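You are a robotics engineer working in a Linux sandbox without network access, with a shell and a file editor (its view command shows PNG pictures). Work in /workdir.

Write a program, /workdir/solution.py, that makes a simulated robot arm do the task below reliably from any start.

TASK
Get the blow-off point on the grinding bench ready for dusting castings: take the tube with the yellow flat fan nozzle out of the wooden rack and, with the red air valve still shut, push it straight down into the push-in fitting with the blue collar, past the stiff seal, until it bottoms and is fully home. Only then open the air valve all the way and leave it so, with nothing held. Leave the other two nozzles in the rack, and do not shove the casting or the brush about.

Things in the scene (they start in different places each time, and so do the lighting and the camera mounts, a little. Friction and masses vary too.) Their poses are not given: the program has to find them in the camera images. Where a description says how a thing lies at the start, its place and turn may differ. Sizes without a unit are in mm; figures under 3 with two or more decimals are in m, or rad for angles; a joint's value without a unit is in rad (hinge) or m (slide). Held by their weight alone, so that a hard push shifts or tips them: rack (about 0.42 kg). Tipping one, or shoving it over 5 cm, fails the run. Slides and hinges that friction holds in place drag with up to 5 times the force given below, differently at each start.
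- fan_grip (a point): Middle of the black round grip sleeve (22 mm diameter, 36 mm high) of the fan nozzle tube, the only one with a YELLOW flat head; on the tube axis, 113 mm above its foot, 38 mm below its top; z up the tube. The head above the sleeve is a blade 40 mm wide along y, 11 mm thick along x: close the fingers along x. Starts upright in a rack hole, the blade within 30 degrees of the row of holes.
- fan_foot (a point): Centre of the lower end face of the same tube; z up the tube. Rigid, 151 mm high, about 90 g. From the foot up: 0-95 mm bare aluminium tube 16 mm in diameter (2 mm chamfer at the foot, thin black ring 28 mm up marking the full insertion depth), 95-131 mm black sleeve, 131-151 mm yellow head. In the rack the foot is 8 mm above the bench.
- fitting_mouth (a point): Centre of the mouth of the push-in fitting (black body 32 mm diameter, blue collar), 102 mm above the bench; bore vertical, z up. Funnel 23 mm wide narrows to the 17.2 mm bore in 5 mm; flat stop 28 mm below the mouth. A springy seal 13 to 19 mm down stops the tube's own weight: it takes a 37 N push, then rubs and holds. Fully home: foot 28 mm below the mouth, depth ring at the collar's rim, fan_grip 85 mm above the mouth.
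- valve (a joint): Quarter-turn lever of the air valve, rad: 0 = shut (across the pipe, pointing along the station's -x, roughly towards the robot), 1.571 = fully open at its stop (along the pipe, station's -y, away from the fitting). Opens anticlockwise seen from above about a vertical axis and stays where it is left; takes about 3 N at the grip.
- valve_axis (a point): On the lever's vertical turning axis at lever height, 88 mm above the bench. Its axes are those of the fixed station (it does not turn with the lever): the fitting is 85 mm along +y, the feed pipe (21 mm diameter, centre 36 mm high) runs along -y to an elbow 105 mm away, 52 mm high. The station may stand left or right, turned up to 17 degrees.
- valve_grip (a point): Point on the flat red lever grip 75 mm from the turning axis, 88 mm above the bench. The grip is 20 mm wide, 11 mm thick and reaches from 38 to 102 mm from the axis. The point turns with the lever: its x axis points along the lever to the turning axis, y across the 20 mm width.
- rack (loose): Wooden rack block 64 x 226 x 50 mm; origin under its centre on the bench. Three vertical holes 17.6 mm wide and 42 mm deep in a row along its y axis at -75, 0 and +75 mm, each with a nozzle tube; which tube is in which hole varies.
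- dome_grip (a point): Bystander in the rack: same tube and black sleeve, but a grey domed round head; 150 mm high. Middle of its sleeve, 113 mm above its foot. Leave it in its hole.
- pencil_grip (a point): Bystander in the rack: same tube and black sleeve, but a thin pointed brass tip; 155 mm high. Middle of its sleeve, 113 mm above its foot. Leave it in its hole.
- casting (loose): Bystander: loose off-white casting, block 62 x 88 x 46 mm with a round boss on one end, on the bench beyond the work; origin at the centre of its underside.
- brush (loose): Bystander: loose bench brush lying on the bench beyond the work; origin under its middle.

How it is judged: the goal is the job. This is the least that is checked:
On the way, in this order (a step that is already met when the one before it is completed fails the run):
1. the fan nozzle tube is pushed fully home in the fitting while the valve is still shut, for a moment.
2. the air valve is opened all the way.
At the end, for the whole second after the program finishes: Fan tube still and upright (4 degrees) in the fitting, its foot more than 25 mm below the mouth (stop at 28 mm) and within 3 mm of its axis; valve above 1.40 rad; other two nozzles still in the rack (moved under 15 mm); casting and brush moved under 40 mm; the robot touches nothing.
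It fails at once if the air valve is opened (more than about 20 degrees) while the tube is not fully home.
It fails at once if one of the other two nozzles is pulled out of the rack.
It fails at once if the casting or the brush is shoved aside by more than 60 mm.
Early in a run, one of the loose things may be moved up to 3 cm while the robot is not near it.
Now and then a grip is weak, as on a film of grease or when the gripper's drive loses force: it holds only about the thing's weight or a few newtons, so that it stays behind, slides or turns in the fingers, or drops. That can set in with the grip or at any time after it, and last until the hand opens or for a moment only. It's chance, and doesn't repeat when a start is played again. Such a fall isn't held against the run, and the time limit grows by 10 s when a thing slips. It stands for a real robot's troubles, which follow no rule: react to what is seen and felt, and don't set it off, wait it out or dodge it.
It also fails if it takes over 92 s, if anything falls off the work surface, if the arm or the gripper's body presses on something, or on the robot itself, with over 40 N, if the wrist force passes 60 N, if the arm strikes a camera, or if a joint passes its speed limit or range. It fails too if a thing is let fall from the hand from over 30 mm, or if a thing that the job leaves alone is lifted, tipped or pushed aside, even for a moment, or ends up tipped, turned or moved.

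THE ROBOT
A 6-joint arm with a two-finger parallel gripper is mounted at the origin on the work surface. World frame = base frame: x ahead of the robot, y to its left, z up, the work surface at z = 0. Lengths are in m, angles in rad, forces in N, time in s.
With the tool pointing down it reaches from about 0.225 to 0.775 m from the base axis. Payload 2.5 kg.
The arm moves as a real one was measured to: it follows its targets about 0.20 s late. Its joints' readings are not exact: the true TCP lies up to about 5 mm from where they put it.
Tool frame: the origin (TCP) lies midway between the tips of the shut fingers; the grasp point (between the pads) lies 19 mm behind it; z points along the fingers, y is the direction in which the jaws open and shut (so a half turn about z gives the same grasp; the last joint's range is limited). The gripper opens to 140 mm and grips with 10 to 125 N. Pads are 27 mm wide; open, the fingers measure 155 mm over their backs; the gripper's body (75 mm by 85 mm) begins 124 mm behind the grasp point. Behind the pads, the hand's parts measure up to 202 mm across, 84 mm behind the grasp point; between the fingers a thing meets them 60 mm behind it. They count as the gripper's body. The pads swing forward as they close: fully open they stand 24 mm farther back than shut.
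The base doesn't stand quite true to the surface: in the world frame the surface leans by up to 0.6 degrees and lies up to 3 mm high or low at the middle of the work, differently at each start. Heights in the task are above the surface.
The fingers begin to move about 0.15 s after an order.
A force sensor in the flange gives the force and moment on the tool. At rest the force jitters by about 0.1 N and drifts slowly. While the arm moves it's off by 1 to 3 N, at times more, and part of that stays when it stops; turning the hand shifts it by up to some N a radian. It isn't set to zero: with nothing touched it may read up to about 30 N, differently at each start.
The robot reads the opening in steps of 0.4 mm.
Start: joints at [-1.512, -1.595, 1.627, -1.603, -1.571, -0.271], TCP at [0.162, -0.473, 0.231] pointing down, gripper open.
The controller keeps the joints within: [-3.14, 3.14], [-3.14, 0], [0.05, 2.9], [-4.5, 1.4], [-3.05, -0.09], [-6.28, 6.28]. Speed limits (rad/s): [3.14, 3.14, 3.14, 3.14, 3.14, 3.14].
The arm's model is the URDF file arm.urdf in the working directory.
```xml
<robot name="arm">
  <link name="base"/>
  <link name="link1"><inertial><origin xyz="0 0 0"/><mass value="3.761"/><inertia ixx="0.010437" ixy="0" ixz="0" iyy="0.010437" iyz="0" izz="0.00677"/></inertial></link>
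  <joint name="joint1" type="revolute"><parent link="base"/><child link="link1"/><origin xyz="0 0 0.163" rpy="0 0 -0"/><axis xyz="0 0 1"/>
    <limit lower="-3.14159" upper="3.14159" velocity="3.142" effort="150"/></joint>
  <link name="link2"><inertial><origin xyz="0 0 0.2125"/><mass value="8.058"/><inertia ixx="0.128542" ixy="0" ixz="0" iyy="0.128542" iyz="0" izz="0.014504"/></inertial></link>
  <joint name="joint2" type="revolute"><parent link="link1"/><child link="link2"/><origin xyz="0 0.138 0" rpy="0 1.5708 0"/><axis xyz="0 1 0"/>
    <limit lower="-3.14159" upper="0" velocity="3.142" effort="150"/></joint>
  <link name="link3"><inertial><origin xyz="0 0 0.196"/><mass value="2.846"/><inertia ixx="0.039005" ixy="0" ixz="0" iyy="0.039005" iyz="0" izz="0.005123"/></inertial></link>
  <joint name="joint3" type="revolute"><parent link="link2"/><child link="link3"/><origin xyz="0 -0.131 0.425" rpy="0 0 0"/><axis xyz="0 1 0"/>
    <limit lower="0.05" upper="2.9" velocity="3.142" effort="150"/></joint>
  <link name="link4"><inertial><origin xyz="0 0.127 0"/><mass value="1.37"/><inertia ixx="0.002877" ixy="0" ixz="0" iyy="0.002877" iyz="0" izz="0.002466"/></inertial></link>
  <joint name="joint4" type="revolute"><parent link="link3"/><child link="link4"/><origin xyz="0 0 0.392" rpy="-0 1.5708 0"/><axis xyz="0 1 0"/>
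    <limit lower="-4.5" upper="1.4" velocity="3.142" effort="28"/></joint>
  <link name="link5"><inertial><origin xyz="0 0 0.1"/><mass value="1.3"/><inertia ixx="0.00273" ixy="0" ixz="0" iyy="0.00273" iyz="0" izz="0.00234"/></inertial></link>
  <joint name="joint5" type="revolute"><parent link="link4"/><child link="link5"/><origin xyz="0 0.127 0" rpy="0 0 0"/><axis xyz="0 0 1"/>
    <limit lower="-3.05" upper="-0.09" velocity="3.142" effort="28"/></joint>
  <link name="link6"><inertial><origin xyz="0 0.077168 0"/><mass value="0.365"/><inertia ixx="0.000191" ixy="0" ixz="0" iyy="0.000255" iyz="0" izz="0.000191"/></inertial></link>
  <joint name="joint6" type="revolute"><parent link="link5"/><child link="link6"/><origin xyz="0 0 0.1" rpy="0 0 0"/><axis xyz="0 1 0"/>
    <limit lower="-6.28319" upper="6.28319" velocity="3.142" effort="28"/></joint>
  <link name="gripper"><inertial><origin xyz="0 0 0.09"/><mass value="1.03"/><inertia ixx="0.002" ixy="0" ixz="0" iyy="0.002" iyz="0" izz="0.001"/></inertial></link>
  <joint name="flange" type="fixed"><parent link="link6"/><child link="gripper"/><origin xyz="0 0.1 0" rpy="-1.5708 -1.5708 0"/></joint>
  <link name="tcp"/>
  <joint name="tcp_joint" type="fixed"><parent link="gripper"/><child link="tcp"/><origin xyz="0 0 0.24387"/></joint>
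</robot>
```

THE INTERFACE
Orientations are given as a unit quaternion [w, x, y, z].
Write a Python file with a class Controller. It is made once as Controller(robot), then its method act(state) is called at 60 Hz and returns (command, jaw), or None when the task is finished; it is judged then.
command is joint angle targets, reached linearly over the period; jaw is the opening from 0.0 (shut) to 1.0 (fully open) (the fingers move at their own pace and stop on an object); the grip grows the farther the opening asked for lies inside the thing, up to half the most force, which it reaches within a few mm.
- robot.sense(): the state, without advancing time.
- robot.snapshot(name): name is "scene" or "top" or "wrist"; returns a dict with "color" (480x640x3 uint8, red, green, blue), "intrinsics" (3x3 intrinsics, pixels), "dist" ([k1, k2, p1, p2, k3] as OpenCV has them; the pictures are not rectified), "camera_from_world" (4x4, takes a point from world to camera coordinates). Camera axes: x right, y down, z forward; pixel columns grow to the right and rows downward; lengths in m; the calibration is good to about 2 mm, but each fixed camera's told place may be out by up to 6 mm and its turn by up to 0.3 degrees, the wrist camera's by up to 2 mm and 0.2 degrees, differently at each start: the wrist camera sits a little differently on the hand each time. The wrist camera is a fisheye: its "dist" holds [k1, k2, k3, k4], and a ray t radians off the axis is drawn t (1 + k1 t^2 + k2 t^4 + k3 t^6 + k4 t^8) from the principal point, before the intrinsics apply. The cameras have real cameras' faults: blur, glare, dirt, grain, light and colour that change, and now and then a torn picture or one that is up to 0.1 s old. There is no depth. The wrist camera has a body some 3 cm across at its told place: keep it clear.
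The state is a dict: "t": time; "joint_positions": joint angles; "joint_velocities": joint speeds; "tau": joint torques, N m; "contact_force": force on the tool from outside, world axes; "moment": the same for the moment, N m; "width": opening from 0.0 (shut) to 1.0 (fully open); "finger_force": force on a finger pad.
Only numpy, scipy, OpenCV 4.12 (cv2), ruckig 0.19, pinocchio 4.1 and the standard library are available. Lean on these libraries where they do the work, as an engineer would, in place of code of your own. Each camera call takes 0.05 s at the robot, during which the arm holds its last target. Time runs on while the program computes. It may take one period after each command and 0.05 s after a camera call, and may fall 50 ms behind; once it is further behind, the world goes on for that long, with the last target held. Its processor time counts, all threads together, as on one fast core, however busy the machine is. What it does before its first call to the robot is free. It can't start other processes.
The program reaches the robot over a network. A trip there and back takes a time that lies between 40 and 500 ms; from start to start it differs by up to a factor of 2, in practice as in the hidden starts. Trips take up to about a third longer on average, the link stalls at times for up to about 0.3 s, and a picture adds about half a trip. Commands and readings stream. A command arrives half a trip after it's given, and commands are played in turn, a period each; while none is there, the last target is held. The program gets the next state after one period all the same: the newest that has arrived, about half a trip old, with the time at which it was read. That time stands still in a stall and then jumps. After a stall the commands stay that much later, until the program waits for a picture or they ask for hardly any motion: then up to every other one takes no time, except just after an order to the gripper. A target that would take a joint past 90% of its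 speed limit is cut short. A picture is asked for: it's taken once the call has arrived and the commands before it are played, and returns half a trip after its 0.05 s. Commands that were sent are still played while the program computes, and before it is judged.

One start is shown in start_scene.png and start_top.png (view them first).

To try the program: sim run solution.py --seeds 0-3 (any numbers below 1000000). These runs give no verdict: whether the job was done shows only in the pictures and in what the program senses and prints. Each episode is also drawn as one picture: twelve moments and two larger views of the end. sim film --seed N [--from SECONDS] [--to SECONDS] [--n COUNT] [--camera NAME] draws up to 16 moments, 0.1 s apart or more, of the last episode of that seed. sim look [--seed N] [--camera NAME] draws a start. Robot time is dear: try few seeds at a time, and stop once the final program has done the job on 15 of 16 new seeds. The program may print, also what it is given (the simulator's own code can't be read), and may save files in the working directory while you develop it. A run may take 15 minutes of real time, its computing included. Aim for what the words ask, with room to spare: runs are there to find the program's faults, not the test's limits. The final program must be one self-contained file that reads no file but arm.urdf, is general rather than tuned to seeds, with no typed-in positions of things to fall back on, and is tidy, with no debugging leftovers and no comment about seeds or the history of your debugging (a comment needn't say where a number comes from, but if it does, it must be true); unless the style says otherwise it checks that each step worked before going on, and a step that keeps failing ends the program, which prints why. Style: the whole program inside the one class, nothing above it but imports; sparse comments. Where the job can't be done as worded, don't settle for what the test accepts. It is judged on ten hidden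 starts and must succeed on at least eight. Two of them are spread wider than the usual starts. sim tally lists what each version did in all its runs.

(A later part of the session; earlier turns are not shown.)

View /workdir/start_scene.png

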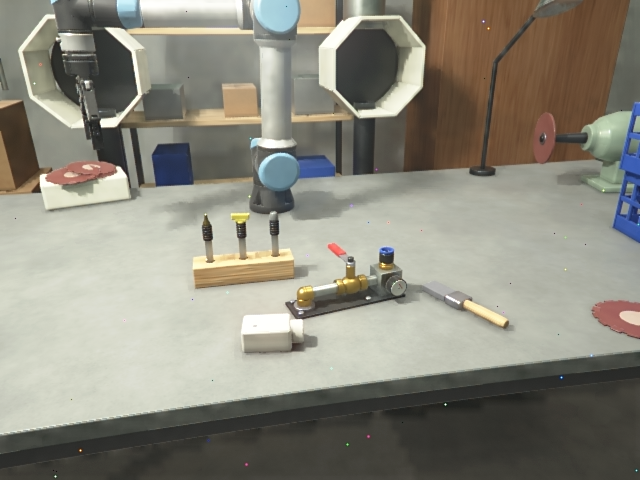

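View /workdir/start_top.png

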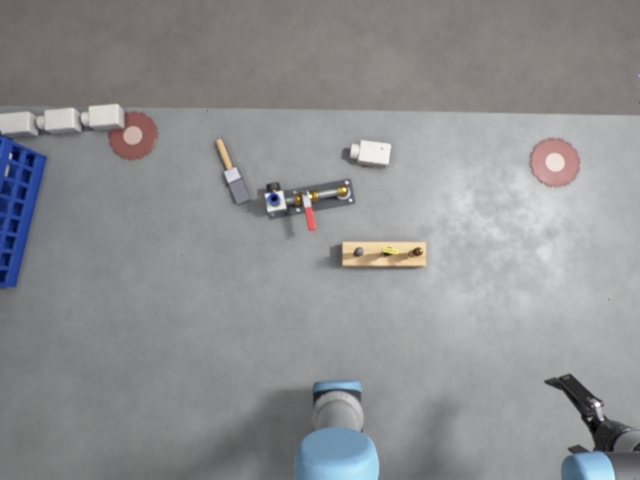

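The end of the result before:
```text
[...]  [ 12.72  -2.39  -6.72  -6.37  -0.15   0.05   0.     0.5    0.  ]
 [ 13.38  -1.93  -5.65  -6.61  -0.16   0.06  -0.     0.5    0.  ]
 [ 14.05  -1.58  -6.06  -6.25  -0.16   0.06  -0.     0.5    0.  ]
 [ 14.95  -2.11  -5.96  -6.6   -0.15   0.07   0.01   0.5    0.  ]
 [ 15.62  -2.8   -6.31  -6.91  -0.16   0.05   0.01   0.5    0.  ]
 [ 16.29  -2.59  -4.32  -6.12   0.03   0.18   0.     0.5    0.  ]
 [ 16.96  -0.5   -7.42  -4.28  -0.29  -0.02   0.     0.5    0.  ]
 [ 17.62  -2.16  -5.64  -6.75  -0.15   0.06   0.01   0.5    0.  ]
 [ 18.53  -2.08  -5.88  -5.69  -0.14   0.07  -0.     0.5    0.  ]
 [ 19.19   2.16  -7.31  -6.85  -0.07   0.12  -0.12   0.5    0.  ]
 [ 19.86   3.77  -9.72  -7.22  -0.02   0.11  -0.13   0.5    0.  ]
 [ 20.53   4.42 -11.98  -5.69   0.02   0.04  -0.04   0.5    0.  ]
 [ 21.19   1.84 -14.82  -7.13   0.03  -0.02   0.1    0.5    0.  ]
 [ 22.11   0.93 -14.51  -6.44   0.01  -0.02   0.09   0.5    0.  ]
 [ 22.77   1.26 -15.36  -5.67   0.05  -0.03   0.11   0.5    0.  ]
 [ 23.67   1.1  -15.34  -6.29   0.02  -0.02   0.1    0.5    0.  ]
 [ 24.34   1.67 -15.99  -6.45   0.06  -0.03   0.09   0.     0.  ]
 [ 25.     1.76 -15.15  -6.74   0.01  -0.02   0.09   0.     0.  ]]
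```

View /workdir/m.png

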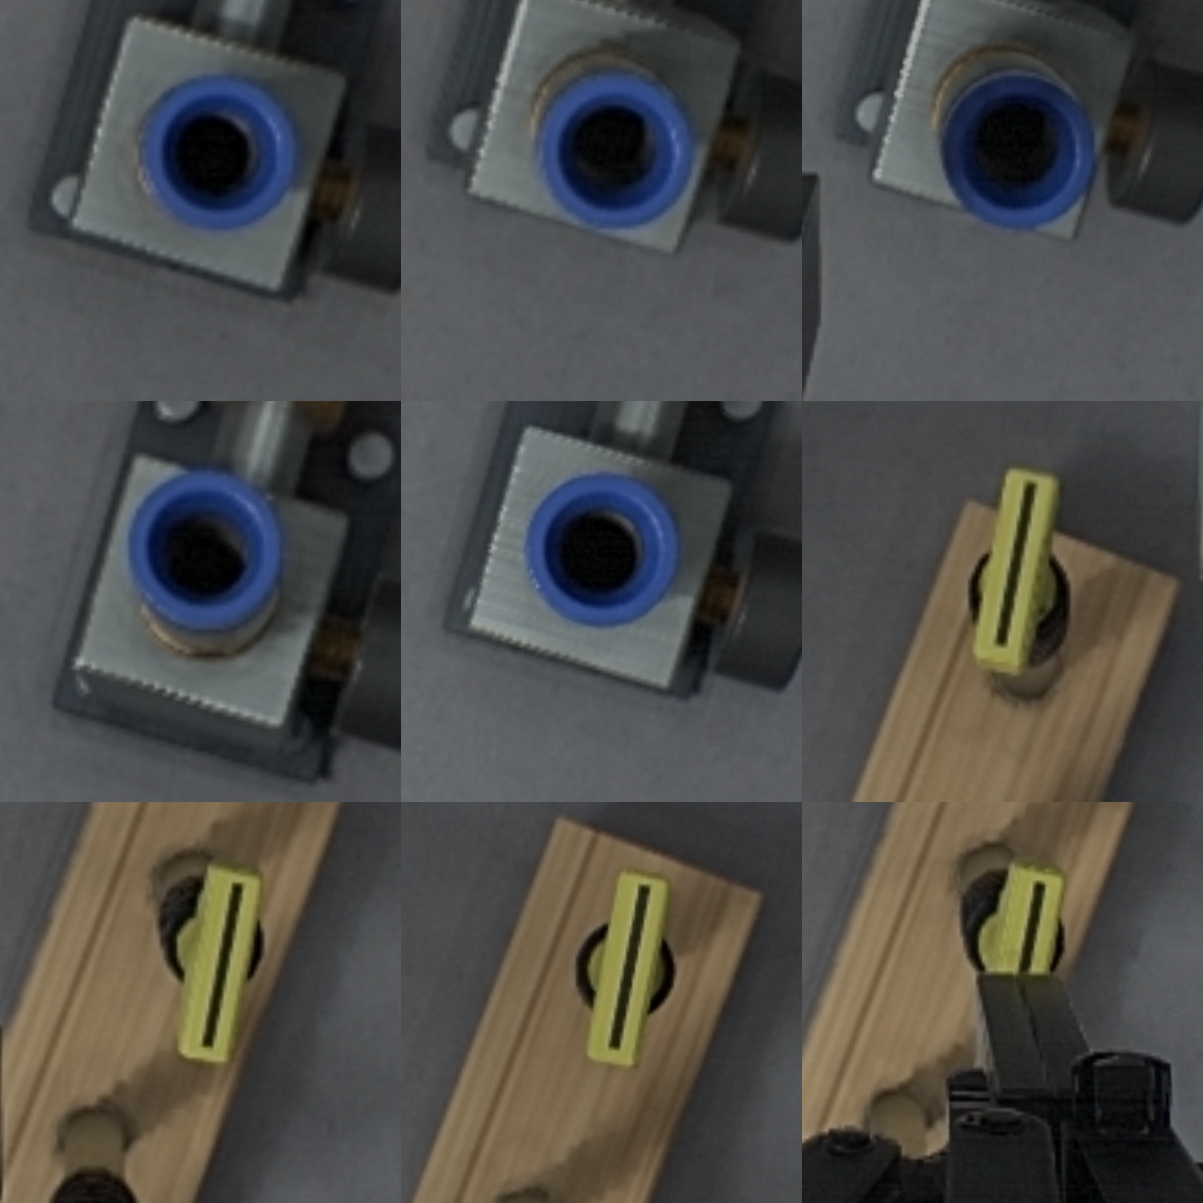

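```bash
cd /workdir; cat > solution.py <<'E'
import cv2
import numpy as np
import pinocchio as pin
from ruckig import InputParameter, Ruckig, Trajectory
from scipy.spatial.transform import Rotation


class Controller:
    DT = 1 / 60
    UP = np.array([0.0, 0.0, 1.0])
    STROKE = 0.140
    TUBE = 0.151
    TOP_TO_TCP = 0.057
    RACK_TOP = 0.159
    MOUTH_HEIGHT = 0.102
    DEPTH = 0.028
    LEVER_DROP = 0.014
    VALVE_SPACING = 0.085

    class Failure(Exception):
        pass

    def __init__(self, robot):
        self.robot = robot
        self.model = pin.buildModelFromUrdf("arm.urdf")
        self.data = self.model.createData()
        self.tcp = self.model.getFrameId("tcp")
        self.q = None
        self.jaw = 0.5
        self.camera_shift = np.zeros(3)
        self.tare = np.zeros(3)
        self.steps = self.job()
        cv2.setNumThreads(1)

    def act(self, state):
        self.state = state
        if self.q is None:
            self.q = np.array(state["joint_positions"])
        try:
            next(self.steps)
        except StopIteration:
            return None
        except self.Failure as why:
            print("Stopped:", why)
            return None
        return self.q, self.jaw

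    def job(self):
        top = self.picture("top")
        yield from self.survey_station(top)
        guess = self.spot_head(top, np.array([0.5, 0, self.RACK_TOP]), 0.55)
        head, yaw = yield from self.survey_head(guess)
        R = self.down(yaw)
        self.jaw = 0.05 / self.STROKE
        yield from self.move(head + 0.02 * self.UP, R)
        yield from self.move(head - self.TOP_TO_TCP * self.UP, R, 0.12)
        yield from self.zero_force()
        self.picture("wrist")
        self.jaw = 0.03 / self.STROKE
        yield from self.wait(0.4)
        self.jaw = 0
        yield from self.wait(1.0)
        print(self.head_in_hand())
        yield from self.move(self.target().translation + 0.05 * self.UP, R, 0.05)
        p = self.target().translation
        reach = self.TUBE - self.TOP_TO_TCP
        p[2] = self.RACK_TOP + 0.02 + reach
        yield from self.move(p, R)
        yield from self.settle()
        print(self.head_in_hand())
        R = self.down(-np.pi / 2)
        yield from self.move(np.r_[self.mouth[:2], p[2]], R)
        yield from self.move(self.mouth + (reach + 0.01) * self.UP, R)
        yield from self.zero_force()
        print(self.head_in_hand())
        self.picture("scene")
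        p = self.target().translation
        while self.force()[2] < 44 and p[2] > self.mouth[2] + reach - 0.04:
            p[2] -= self.DT * (0.003 if p[2] < self.mouth[2] + reach - 0.01 else 0.008)
            self.aim(p, R)
            yield
        yield from self.wait(1)
        print(self.head_in_hand())
        yield from self.move(p + 0.001 * self.UP, R)
        self.jaw = 0.5
        yield from self.wait(1)
        print(self.head_in_hand())
        yield from self.move(p + 0.08 * self.UP, R)
        yield from self.survey_head(self.mouth + (self.TUBE - self.DEPTH) * self.UP)

    def survey_station(self, top):
        mouth, turn = self.spot_station(top, np.array([0.5, 0, self.MOUTH_HEIGHT]), 0.55)
        views = []
        for yaw, overhead in ((np.pi / 2, 1), (-np.pi / 2, 1), (-np.pi / 2, -0.3)):
            picture = yield from self.look_at(mouth, yaw, overhead, 0.09)
            mouth = self.measure_collar(picture, mouth)
            views.append((picture, mouth))
        self.mouth = self.triangulate(views, calibrate=True)
        self.turn = turn
        print(self.mouth, self.camera_shift, turn)
        lever = self.mouth + self.spin(turn) @ [-0.07, -self.VALVE_SPACING, -0.01]
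        lever = self.measure_lever(views[2][0], lever)
        offset = self.mouth - lever[0]
        self.turn = np.arctan2(offset[1], offset[0]) - np.arctan2(self.VALVE_SPACING, 0.07)
        print(lever, self.turn, np.linalg.norm(offset[:2]))

    def survey_head(self, head):
        yaw, views = -np.pi / 2, []
        for overhead in (1, 0):
            picture = yield from self.look_at(head, yaw, overhead, 0.03)
            head, along, length = self.measure_head(picture, self.spot_head(picture, head, 0.07))
            yaw = along % np.pi - np.pi
            print(head, yaw, length)
            views.append((picture, head))
        head = self.triangulate(views)
        print("head", head)
        return head, yaw

    def head_in_hand(self):
        picture = self.picture("wrist")
        pose = picture["pose"]
        found = self.measure_head(picture, pose.translation + self.TOP_TO_TCP * self.UP)
        return found and (pose.actInv(found[0]), found[1:])

    def look_at(self, point, yaw, overhead, height):
        rotation = self.down(yaw)
        yield from self.move(point + height * self.UP - overhead * rotation @ [0.067, 0.016, 0], rotation)
        yield from self.settle()
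        return self.picture("wrist")

    # Vision

    def picture(self, name):
        picture = dict(self.robot.snapshot(name), wrist=name == "wrist")
        picture["pose"] = self.forward(self.robot.sense()["joint_positions"])
        return picture

    def camera(self, picture):
        camera = pin.SE3(np.array(picture["camera_from_world"])).inverse()
        if picture["wrist"]:
            camera.translation += picture["pose"].rotation @ self.camera_shift
        return camera

    def rectify(self, picture, centre, half, step):
        """Resample a picture on a level square: columns along x, rows along y."""
        ticks = step * np.arange(-round(half / step), round(half / step) + 1)
        grid = np.stack(np.broadcast_arrays(ticks, ticks[:, None], 0.0), -1) + centre
        camera = self.camera(picture)
        rays = (grid.reshape(-1, 3) - camera.translation) @ camera.rotation
        rays /= np.maximum(rays[:, 2:], 1e-3)
        lens = np.array(picture["intrinsics"]), np.array(picture["dist"])
        if picture["wrist"]:
            pixels = cv2.fisheye.distortPoints(rays[None, :, :2].copy(), *lens)
        else:
            plane = np.c_[step * np.eye(3)[:, :2], grid[0, 0] - camera.translation]
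            pixels = cv2.initUndistortRectifyMap(*lens, np.linalg.inv(camera.rotation.T @ plane), np.eye(3), grid.shape[:2], cv2.CV_32FC2)[0]
        pixels = pixels.reshape(len(ticks), -1, 2).astype(np.float32)
        return cv2.remap(picture["color"], pixels, None, cv2.INTER_LINEAR).astype(np.float32), grid

    @staticmethod
    def tint(image, colour):
        r, g, b = cv2.split(image)
        if colour == "yellow":
            score = np.minimum(r, g) - b - 1.5 * np.maximum(r - g, 0)
        elif colour == "red":
            score = r - g - 1.5 * np.abs(g - b)
        else:
            score = b - np.maximum(r, g)
        return np.maximum(score / (np.maximum(np.maximum(r, g), b) + 30), 0)

    def spots(self, image, colour):
        score = self.tint(image, colour)
        return np.maximum(cv2.GaussianBlur(score, (0, 0), 3) - cv2.blur(score, (31, 31)), 0)

    def spot_station(self, picture, centre, half):
        step = 0.002
        image, grid = self.rectify(picture, centre, half, step)
        blue = cv2.GaussianBlur(self.spots(image, "blue"), (0, 0), 3)
        red = self.spots(image, "red")
        fits = []
        for turn in np.arange(-0.6, 0.61, 0.075):
            shift = self.spin(turn)[:2, :2] @ [0.07, self.VALVE_SPACING] / step
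            score = blue * cv2.warpAffine(red, np.c_[np.eye(2), shift], red.shape)
            fits.append((score.max(), score.argmax(), turn))
        _, index, turn = max(fits)
        return grid.reshape(-1, 3)[index], turn

    def spot_head(self, picture, centre, half):
        image, grid = self.rectify(picture, centre, half, 0.002)
        return grid.reshape(-1, 3)[self.spots(image, "yellow").argmax()]

    @staticmethod
    def outline(mask):
        contours = cv2.findContours(mask.astype(np.uint8), cv2.RETR_EXTERNAL, cv2.CHAIN_APPROX_NONE)[0]
        filled = np.zeros(mask.shape, np.uint8)
        if contours:
            cv2.fillConvexPoly(filled, cv2.convexHull(max(contours, key=cv2.contourArea)), 1)
        return filled

    def patch(self, image, colour, share=0.5):
        score = cv2.GaussianBlur(self.tint(image, colour), (0, 0), 1.5)
        low, high = np.percentile(score, [50, 99])
        return self.outline(score > low + max(share * (high - low), 0.04))

    @staticmethod
    def bar(points):
        """Centre, heading, length and width of the rectangle with the points' moments."""
        if len(points) < 20:
            return None, 0.0, 0.0, 0.0
        spread, axes = np.linalg.eigh(np.cov(points[:, :2].T))
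        width, length = np.sqrt(12 * np.abs(spread))
        return points.mean(0), np.arctan2(axes[1, 1], axes[0, 1]), length, width

    def measure_collar(self, picture, guess):
        image, grid = self.rectify(picture, guess, 0.045, 0.0004)
        centre, _, length, width = self.bar(grid[self.patch(image, "blue") > 0])
        print("collar", centre, length, width)
        return centre if 0.024 < width and length < 0.031 else None

    def measure_lever(self, picture, guess):
        image, grid = self.rectify(picture, guess, 0.07, 0.0006)
        return self.bar(grid[self.patch(image, "red") > 0])

    def measure_head(self, picture, guess):
        image, grid = self.rectify(picture, guess, 0.04, 0.0003)
        inside = cv2.erode(self.patch(image, "yellow"), np.ones((5, 5), np.uint8))
        bright = cv2.GaussianBlur(image[..., 0] + image[..., 1], (0, 0), 1)
        dark = cv2.morphologyEx(bright * inside, cv2.MORPH_BLACKHAT, cv2.getStructuringElement(cv2.MORPH_ELLIPSE, (17, 17)))
        dark = inside * dark / (dark + bright + 1)
        centre, heading, length, width = self.bar(grid[self.outline(dark > 0.5 * dark.max()) > 0])
        return (centre, heading, length) if 0.022 < length < 0.046 and width < 0.005 else None

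    def triangulate(self, views, calibrate=False):
        """Meet the rays; views half a turn apart also give the wrist camera's mounting error."""
        rows, sides = [], []
        for picture, point in views:
            origin = self.camera(picture).translation
            across = pin.skew((point - origin) / np.linalg.norm(point - origin))
            rows.append(np.c_[across, -across @ picture["pose"].rotation[:, :2] * calibrate])
            sides.append(across @ origin)
        fit = np.linalg.lstsq(np.vstack(rows), np.concatenate(sides), rcond=None)[0]
        self.camera_shift[:2] += fit[3:]
        return fit[:3]

    # Motion and sensing

    @staticmethod
    def spin(angle):
        return Rotation.from_euler("z", angle).as_matrix()

    @staticmethod
    def down(yaw):
        return Rotation.from_euler("xz", [np.pi, yaw]).as_matrix()

    def forward(self, q):
        pin.framesForwardKinematics(self.model, self.data, np.array(q))
        return self.data.oMf[self.tcp].copy()

    def target(self):
        return self.forward(self.q)

    def pose(self):
        return self.forward(self.state["joint_positions"])

    def force(self):
        return self.state["contact_force"] - self.tare

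    def aim(self, position, rotation):
        goal, q = pin.SE3(rotation, position), self.q.copy()
        for _ in range(3):
            error = pin.log6(self.forward(q).actInv(goal)).vector
            q += np.linalg.solve(pin.computeFrameJacobian(self.model, self.data, q, self.tcp), error)
        self.q = q

    def profile(self, distance, angle, speed):
        """Yield the share of a move done, period by period."""
        plan, path = InputParameter(1), Trajectory(1)
        span = max(distance, 0.25 * angle, 1e-4)
        plan.target_position = [1.0]
        plan.max_velocity, plan.max_acceleration, plan.max_jerk = [speed / span], [1.0 / span], [6.0 / span]
        Ruckig(1).calculate(plan, path)
        for t in np.arange(self.DT, path.duration + self.DT, self.DT):
            yield path.at_time(min(t, path.duration))[0][0]

    def move(self, position, rotation, speed=0.45):
        start = self.target()
        a, b = (Rotation.from_matrix(r @ self.down(0)).as_euler("xyz") for r in (start.rotation, rotation))
        shift = position - start.translation
        for share in self.profile(np.linalg.norm(shift), np.linalg.norm(b - a), speed):
            self.aim(start.translation + share * shift, Rotation.from_euler("xyz", a + share * (b - a)).as_matrix() @ self.down(0))
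            yield

    def wait(self, seconds):
        for _ in range(round(seconds / self.DT)):
            yield

    def settle(self):
        for _ in range(70):
            if np.abs(self.state["joint_positions"] - self.q).max() < 5e-4:
                break
            yield
        yield from self.wait(0.05)

    def zero_force(self):
        yield from self.settle()
        readings = []
        for _ in self.wait(0.2):
            readings.append(self.state["contact_force"])
            yield
        self.tare = np.mean(readings, 0)
E
cat > devtail.py <<'E'

import pickle, sys, zlib, traceback
np.set_printoptions(precision=4, suppress=True, legacy='1.25')
Base = Controller
class Controller(Base):
    def __init__(s, r):
        super().__init__(r); s.pics=[]; s.log=[]; s.id=None
    def picture(s, name):
        p=super().picture(name); s.pics.append(dict(p,name=name,t=s.state['t'],pose=p['pose'].homogeneous,shift=s.camera_shift.copy())); return p
    def act(s, st):
        if s.id is None:
            s.id='%04x'%(zlib.crc32(np.round(st['contact_force']).tobytes())&0xffff); print('ID',s.id)
        try: o=super().act(st)
        except Exception: print(traceback.format_exc()); o=None
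        g=s.steps; n=[]
        while g is not None and hasattr(g,'gi_code'): n.append(g.gi_code.co_name); g=g.gi_yieldfrom
        s.where='/'.join(n[1:])
        s.log.append((s.where,st['t'],*s.forward(s.q).translation,*s.pose().translation,*s.force(),*st['moment'],st['width']*140,st['finger_force']))
        if o is None: pickle.dump((s.pics,s.log,getattr(s,'mouth',None)),open('d/%s.pkl'%s.id,'wb'))
        else: o=s.fault(o)
        return o
    def fault(s,o): return o
E
cat solution.py devtail.py > dev.py; sim run dev.py --seeds 2-3
```

```text
seed 2: stopped at 35.74 s: the force at the wrist passed 60 N (35.74 s, 0.06 s of it while the program computed)
  peaks (forces smoothed over 0.04 s; joint_speed as a share of its limit): {'wrist_N': 60.17, 'joint_speed': 0.61}
  printed:
    ID 9a4c
    collar [ 0.5481 -0.0682  0.102 ] 0.026637612855264173 0.026359976501549164
    collar [ 0.5476 -0.0662  0.102 ] 0.026358156972736625 0.026278739191567004
    collar [ 0.5464 -0.0674  0.102 ] 0.026620883391072422 0.02593779600627922
    [ 0.5475 -0.0671  0.0969] [ 0.0011 -0.0004  0.    ] -0.30000000000000016
    (array([ 0.4594, -0.1337,  0.0869]), 2.9050803547138244, 0.06239915980900194, 0.018568730649459814) -0.23535109426064782 0.11042156609044822
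    [0.6413 0.2744 0.159 ] -1.9687398467922481 0.03256443335395181
    [0.6401 0.2741 0.159 ] -1.9714130015413225 0.032411036866547865
    head [0.6409 0.2747 0.1553]
    (array([-0.0008,  0.    , -0.057 ]), (1.1694235323055966, 0.033007166284695584))
    (array([-0.0009,  0.    , -0.057 ]), (1.168824556271942, 0.03279049951578836))
    (array([-0.0006,  0.0001, -0.057 ]), (1.575424916788471, 0.03272127673689856))
seed 3: ran (43.89 s, 0.1 s of it while the program computed)
  peaks (forces smoothed over 0.04 s; joint_speed as a share of its limit): {'wrist_N': 55.45, 'joint_speed': 0.6}
  printed:
    ID 4646
    collar [0.5579 0.3581 0.102 ] 0.026737483480953724 0.02630652402013633
    collar [0.5598 0.3573 0.102 ] 0.026450926704974256 0.02604816028854842
    collar [0.5581 0.3565 0.102 ] 0.027244439938056475 0.025816333826118868
    [0.5584 0.3578 0.0981] [-0.0003  0.0006  0.    ] 0.14999999999999958
    (array([0.494 , 0.2695, 0.0881]), -3.0783515983561167, 0.06156661986210677, 0.019251087941315515) 0.0580340586285224 0.10931448950835057
    [ 0.4093 -0.2163  0.159 ] -1.9783098697775916 0.03232056742722797
    [ 0.4076 -0.2168  0.159 ] -1.9781941365801645 0.03211107820673756
    head [ 0.4088 -0.2161  0.1541]
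    (array([ 0.0005,  0.0012, -0.057 ]), (1.1625906423668146, 0.03300859802980147))
    (array([ 0.0004,  0.0012, -0.057 ]), (1.161060732654321, 0.033173512676284954))
    (array([ 0.0006,  0.0012, -0.057 ]), (1.5736637056598688, 0.032828419683563946))
    (array([ 0.0004,  0.0009, -0.057 ]), (1.5741491981082119, 0.03250964870983046))
    (array([-0.0011,  0.0008, -0.057 ]), (1.5735036668954363, 0.03422869515260424))
    [0.558  0.3576 0.2211] -1.5648103829991076 0.03311274981288092
    [0.5571 0.3566 0.2211] -1.5722769270028043 0.032947371139112995
    head [0.5577 0.3577 0.2164]
seed 2 drawn, picture: /workdir/pics/film_6_2.png
seed 3 drawn, picture: /workdir/pics/film_6_3.png
2 run
```

```bash
cd /workdir; cat > lg.py <<'E'
import pickle,sys,numpy as np
P,L,m=pickle.load(open(f'd/{sys.argv[1]}.pkl','rb'));a,b,n=float(sys.argv[2]),float(sys.argv[3]),int(sys.argv[4])
o=m+[0,0,.094]
for l in [l for l in L if a<=l[1]<=b][::n]:
    x=np.array(l[1:]);print('%-22s %.2f c %5.1f %5.1f %6.2f  m %5.1f %5.1f %6.2f F %5.1f %5.1f %5.1f  w %.1f ff %.0f'%(l[0][-22:],x[0],*(x[1:4]-o)*1e3,*(x[4:7]-o)*1e3,*x[7:10],*x[13:15]))
E
cat > mp.py <<'E'
import pickle,sys,numpy as np,cv2
P,L,m=pickle.load(open(f'd/{sys.argv[1]}.pkl','rb'))
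idx=[int(i) for i in sys.argv[2:]] or range(len(P))
I=[cv2.putText(P[i]['color'][...,::-1].copy(),'%d t=%.1f'%(i,P[i]['t']),(5,25),0,.8,(0,255,0),2) for i in idx]
n=3 if len(I)<10 else 4
while len(I)%n:I.append(I[0]*0)
M=np.vstack([np.hstack(I[i:i+n]) for i in range(0,len(I),n)])
cv2.imwrite('m.png',cv2.resize(M,None,fx=1600/M.shape[1],fy=1600/M.shape[1],interpolation=cv2.INTER_AREA))
E
python3 lg.py 9a4c 26 40 7;echo; python3 lg.py 4646 27 40 9; python3 mp.py 4646 5 6 8 9 10 12
```

View /workdir/m.png

```text

                       27.00 c   0.0   0.0  -3.60  m  -0.1  -0.0  -0.39 F   0.9  -0.9  -0.3  w 19.1 ff 61
                       27.14 c   0.0   0.0  -4.80  m  -0.0  -0.0  -1.54 F   0.8  -0.7  -0.6  w 19.1 ff 61
                       27.29 c   0.0   0.0  -6.00  m  -0.0  -0.0  -2.72 F   0.1  -0.8  -0.4  w 19.1 ff 61
                       27.45 c  -0.0   0.0  -7.20  m  -0.1  -0.0  -4.01 F  -0.3  -0.6  -0.9  w 19.1 ff 61
                       27.60 c   0.0   0.0  -8.40  m   0.0  -0.1  -5.14 F   0.3  -1.4  -0.4  w 19.1 ff 61
                       27.73 c   0.0   0.0  -9.60  m   0.0  -0.1  -6.08 F   0.7  -2.3   1.5  w 19.1 ff 61
                       27.91 c   0.0   0.0 -10.30  m   0.0  -0.2  -7.61 F   0.5  -2.6   0.6  w 19.1 ff 61
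                       28.04 c  -0.0   0.0 -10.75  m   0.0  -0.2  -8.68 F   0.0  -2.0   0.6  w 19.1 ff 61
                       28.20 c   0.0   0.0 -11.20  m   0.0  -0.2  -9.76 F   0.5  -2.3   0.3  w 19.1 ff 61
                       28.35 c   0.0   0.0 -11.65  m   0.1  -0.2 -10.38 F   1.0  -2.4   0.6  w 19.1 ff 61
                       28.50 c   0.0   0.0 -12.10  m   0.1  -0.2 -10.88 F   1.0  -1.9   0.3  w 19.1 ff 61
                       28.64 c   0.0   0.0 -12.55  m   0.1  -0.2 -11.32 F   1.0  -2.0   0.5  w 19.1 ff 61
                       28.81 c   0.0   0.0 -13.00  m   0.1  -0.2 -11.82 F   0.7  -1.8   0.4  w 19.1 ff 61
                       28.95 c  -0.0   0.0 -13.45  m   0.1  -0.3 -12.23 F   1.2  -2.1   0.7  w 19.1 ff 61
                       29.07 c   0.0   0.0 -13.90  m   0.1  -0.2 -12.55 F   0.9  -2.0   1.2  w 19.1 ff 61
                       29.26 c   0.0   0.0 -14.35  m   0.2  -0.3 -12.96 F   0.6  -2.2   2.7  w 19.1 ff 61
                       29.40 c   0.0   0.0 -14.80  m   0.2  -0.3 -13.35 F   0.3  -2.3   4.0  w 19.1 ff 61
                       29.55 c   0.0   0.0 -15.25  m   0.2  -0.3 -13.63 F   0.3  -3.1   5.2  w 19.1 ff 61
                       29.68 c   0.0   0.0 -15.70  m   0.2  -0.3 -13.86 F  -0.0  -2.8   7.6  w 19.1 ff 62
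                       29.82 c   0.0   0.0 -16.15  m   0.3  -0.3 -14.04 F  -1.0  -2.9   8.9  w 19.1 ff 62
                       30.01 c   0.0   0.0 -16.60  m   0.3  -0.3 -14.48 F  -0.5  -3.0  10.4  w 19.1 ff 62
                       30.15 c  -0.0   0.0 -17.05  m   0.3  -0.2 -15.07 F  -0.5  -2.6   8.3  w 19.1 ff 62
                       30.27 c   0.0   0.0 -17.50  m   0.3  -0.2 -15.56 F   0.2  -2.7   6.4  w 19.1 ff 61
                       30.44 c   0.0   0.0 -17.95  m   0.2  -0.2 -16.33 F   1.4  -2.5   3.2  w 19.1 ff 61
                       30.59 c  -0.0   0.0 -18.40  m   0.2  -0.2 -16.97 F   0.8  -2.5   0.5  w 19.1 ff 61
                       30.74 c   0.0   0.0 -18.85  m   0.1  -0.2 -17.56 F   0.5  -1.7   2.4  w 19.1 ff 61
                       30.89 c   0.0   0.0 -19.30  m   0.0  -0.3 -18.21 F   1.3  -1.7   0.3  w 19.1 ff 61
                       31.05 c   0.0   0.0 -19.75  m   0.1  -0.3 -18.62 F   1.4  -2.1  -0.3  w 19.1 ff 61
                       31.20 c   0.0   0.0 -20.20  m   0.1  -0.3 -18.98 F   1.3  -1.4   0.8  w 19.1 ff 61
                       31.35 c  -0.0   0.0 -20.65  m   0.1  -0.3 -19.42 F   0.4  -2.0   0.6  w 19.1 ff 61
                       31.50 c  -0.0   0.0 -21.10  m   0.1  -0.2 -19.76 F   0.6  -1.5   2.4  w 19.1 ff 61
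                       31.65 c  -0.0   0.0 -21.55  m   0.0  -0.3 -20.29 F   0.3  -1.9   1.0  w 19.1 ff 61
                       31.80 c   0.0   0.0 -22.00  m   0.1  -0.3 -20.78 F   1.0  -2.0   0.6  w 19.1 ff 61
                       31.95 c   0.0   0.0 -22.45  m   0.1  -0.3 -21.14 F   1.8  -1.7  -0.7  w 19.1 ff 61
                       32.09 c   0.0   0.0 -22.90  m   0.1  -0.3 -21.57 F   1.0  -2.3   0.3  w 19.1 ff 61
                       32.26 c  -0.0   0.0 -23.35  m   0.1  -0.3 -22.12 F   1.0  -1.7   0.4  w 19.1 ff 61
                       32.39 c  -0.0   0.0 -23.80  m   0.1  -0.3 -22.51 F   0.8  -2.0  -1.2  w 19.1 ff 61
                       32.54 c   0.0   0.0 -24.25  m   0.1  -0.2 -22.85 F   0.2  -2.0  -0.8  w 19.1 ff 61
                       32.70 c  -0.0   0.0 -24.70  m   0.1  -0.3 -23.27 F   0.9  -2.4   1.0  w 19.1 ff 61
                       32.85 c   0.0   0.0 -25.15  m   0.1  -0.2 -23.77 F  -0.4  -2.2   2.9  w 19.1 ff 61
                       33.00 c  -0.0   0.0 -25.60  m   0.1  -0.3 -24.38 F   0.7  -1.9   0.6  w 19.1 ff 61
                       33.15 c   0.0   0.0 -26.05  m   0.1  -0.3 -24.75 F   0.6  -1.8   2.8  w 19.1 ff 61
                       33.30 c   0.0   0.0 -26.50  m   0.1  -0.2 -25.08 F   0.7  -1.1   3.3  w 19.1 ff 61
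                       33.44 c   0.0   0.0 -26.95  m   0.1  -0.3 -25.42 F   0.5  -2.0   1.0  w 19.1 ff 61
                       33.61 c   0.0   0.0 -27.40  m   0.1  -0.3 -25.97 F   0.2  -2.1   4.3  w 19.1 ff 61
                       33.75 c   0.0   0.0 -27.85  m   0.3  -0.2 -26.03 F  -0.2  -2.3   7.1  w 19.1 ff 62
                       33.90 c  -0.0   0.0 -28.30  m   0.4  -0.2 -26.10 F  -1.2  -2.2  10.2  w 19.1 ff 62
                       34.02 c   0.0   0.0 -28.75  m   0.4  -0.1 -26.18 F  -2.1  -2.2  13.6  w 19.1 ff 62
                       34.21 c   0.0   0.0 -29.20  m   0.5  -0.0 -26.27 F  -2.5  -2.6  18.3  w 19.1 ff 63
                       34.35 c   0.0   0.0 -29.65  m   0.6   0.0 -26.34 F  -3.4  -2.5  22.0  w 19.1 ff 63
                       34.50 c   0.0   0.0 -30.10  m   0.7   0.1 -26.41 F  -4.8  -3.5  24.9  w 19.1 ff 63
                       34.65 c   0.0   0.0 -30.55  m   0.8   0.1 -26.49 F  -5.3  -2.9  28.4  w 19.1 ff 64
                       34.81 c  -0.0   0.0 -31.00  m   0.9   0.2 -26.57 F  -6.0  -3.4  33.0  w 19.1 ff 64
                       34.93 c   0.0   0.0 -31.45  m   0.9   0.2 -26.63 F  -6.8  -3.8  35.9  w 19.1 ff 65
                       35.10 c   0.0   0.0 -31.90  m   1.0   0.3 -26.72 F  -8.3  -4.4  40.1  w 19.1 ff 65
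                       35.23 c  -0.0   0.0 -32.35  m   1.1   0.4 -26.78 F  -8.4  -4.8  43.4  w 19.1 ff 65
wait                   35.40 c  -0.0   0.0 -32.45  m   1.1   0.5 -26.88 F  -9.8  -5.0  47.3  w 19.1 ff 66
wait                   35.55 c  -0.0   0.0 -32.45  m   1.2   0.5 -26.93 F -11.1  -5.2  51.6  w 19.1 ff 66
wait                   35.70 c  -0.0   0.0 -32.45  m   1.3   0.6 -26.99 F -11.2  -5.7  53.7  w 19.1 ff 66
wait                   35.86 c  -0.0   0.0 -32.45  m   1.3   0.6 -27.00 F -10.8  -5.9  54.0  w 19.1 ff 66
wait                   36.00 c  -0.0   0.0 -32.45  m   1.3   0.6 -26.99 F -11.0  -4.9  54.5  w 19.1 ff 66
wait                   36.14 c  -0.0   0.0 -32.45  m   1.3   0.6 -27.01 F -10.9  -6.0  54.1  w 19.1 ff 66
move                   36.29 c  -0.0   0.0 -32.45  m   1.3   0.6 -27.00 F -11.9  -5.3  54.6  w 19.1 ff 66
move                   36.77 c   0.0   0.0 -31.45  m   1.3   0.6 -27.00 F -11.4  -5.4  54.4  w 19.1 ff 66
wait                   36.93 c  -0.0   0.0 -31.45  m   1.3   0.6 -26.99 F -11.2  -5.4  53.7  w 19.1 ff 66
wait                   37.08 c  -0.0   0.0 -31.45  m   1.2   0.5 -26.90 F  -9.5  -4.9  48.0  w 19.1 ff 66
wait                   37.23 c  -0.0   0.0 -31.45  m   0.1   0.0 -30.55 F  -0.0  -0.0  -0.1  w 39.4 ff 0
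wait                   37.38 c  -0.0   0.0 -31.45  m  -0.0   0.0 -31.45 F   0.2  -0.4   1.5  w 69.7 ff 0
wait                   37.51 c  -0.0   0.0 -31.45  m  -0.0  -0.0 -31.46 F   0.4  -0.5   1.5  w 70.0 ff 0
wait                   37.67 c  -0.0   0.0 -31.45  m  -0.0  -0.0 -31.45 F   0.5  -0.5   1.2  w 70.0 ff 0
move                   38.15 c  -0.0   0.0 -31.41  m  -0.0  -0.0 -31.45 F   0.5  -0.5   1.6  w 70.0 ff 0
move                   38.30 c  -0.0   0.0 -25.29  m  -0.0   0.0 -31.44 F   0.6  -0.8   1.6  w 70.0 ff 0
move                   38.43 c  -0.0   0.0  -0.93  m   0.0  -0.0 -31.44 F   0.2  -0.7   1.2  w 70.0 ff 0
move                   38.58 c  -0.0   0.0  29.25  m  -0.1  -0.0 -29.71 F   1.0  -0.5   0.1  w 70.0 ff 0
move                   38.76 c  -0.0   0.0  45.84  m  -0.0  -0.0 -12.88 F   0.1  -0.3  -0.3  w 70.0 ff 0
rvey_head/look_at/move 38.91 c   0.0   0.0  47.55  m   0.4   0.2  12.92 F  -1.6  -0.7   1.1  w 70.0 ff 0
rvey_head/look_at/move 39.05 c   1.1   4.4  48.31  m   0.5   0.2  33.95 F   0.6  -0.5   1.4  w 70.0 ff 0
rvey_head/look_at/move 39.19 c   6.1  25.4  51.90  m   0.3   0.1  43.68 F   0.4  -0.8   1.0  w 70.0 ff 0
rvey_head/look_at/move 39.35 c  12.4  52.1  56.45  m   0.6   2.1  47.09 F   0.7  -1.2   0.0  w 70.0 ff 0
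rvey_head/look_at/move 39.50 c  15.7  65.9  58.81  m   3.6  14.3  50.02 F   0.3  -0.5  -0.3  w 70.0 ff 0
ey_head/look_at/settle 39.64 c  16.0  67.0  59.00  m   8.9  35.1  53.89 F   0.2   0.7   0.3  w 70.0 ff 0
ey_head/look_at/settle 39.80 c  16.0  67.0  59.00  m  13.7  55.8  57.20 F  -0.1  -0.2  -0.0  w 70.0 ff 0
ey_head/look_at/settle 39.94 c  16.0  67.0  59.00  m  15.3  63.8  58.42 F  -0.2  -0.7   0.4  w 70.0 ff 0
Traceback (most recent call last):
  File "/workdir/lg.py", line 2, in <module>
    P,L,m=pickle.load(open(f'd/{sys.argv[1]}.pkl','rb'));a,b,n=float(sys.argv[2]),float(sys.argv[3]),int(sys.argv[4])
                      ~~~~^^^^^^^^^^^^^^^^^^^^^^^^^^^^^
FileNotFoundError: [Errno 2] No such file or directory: 'd/9a4c.pkl'
```

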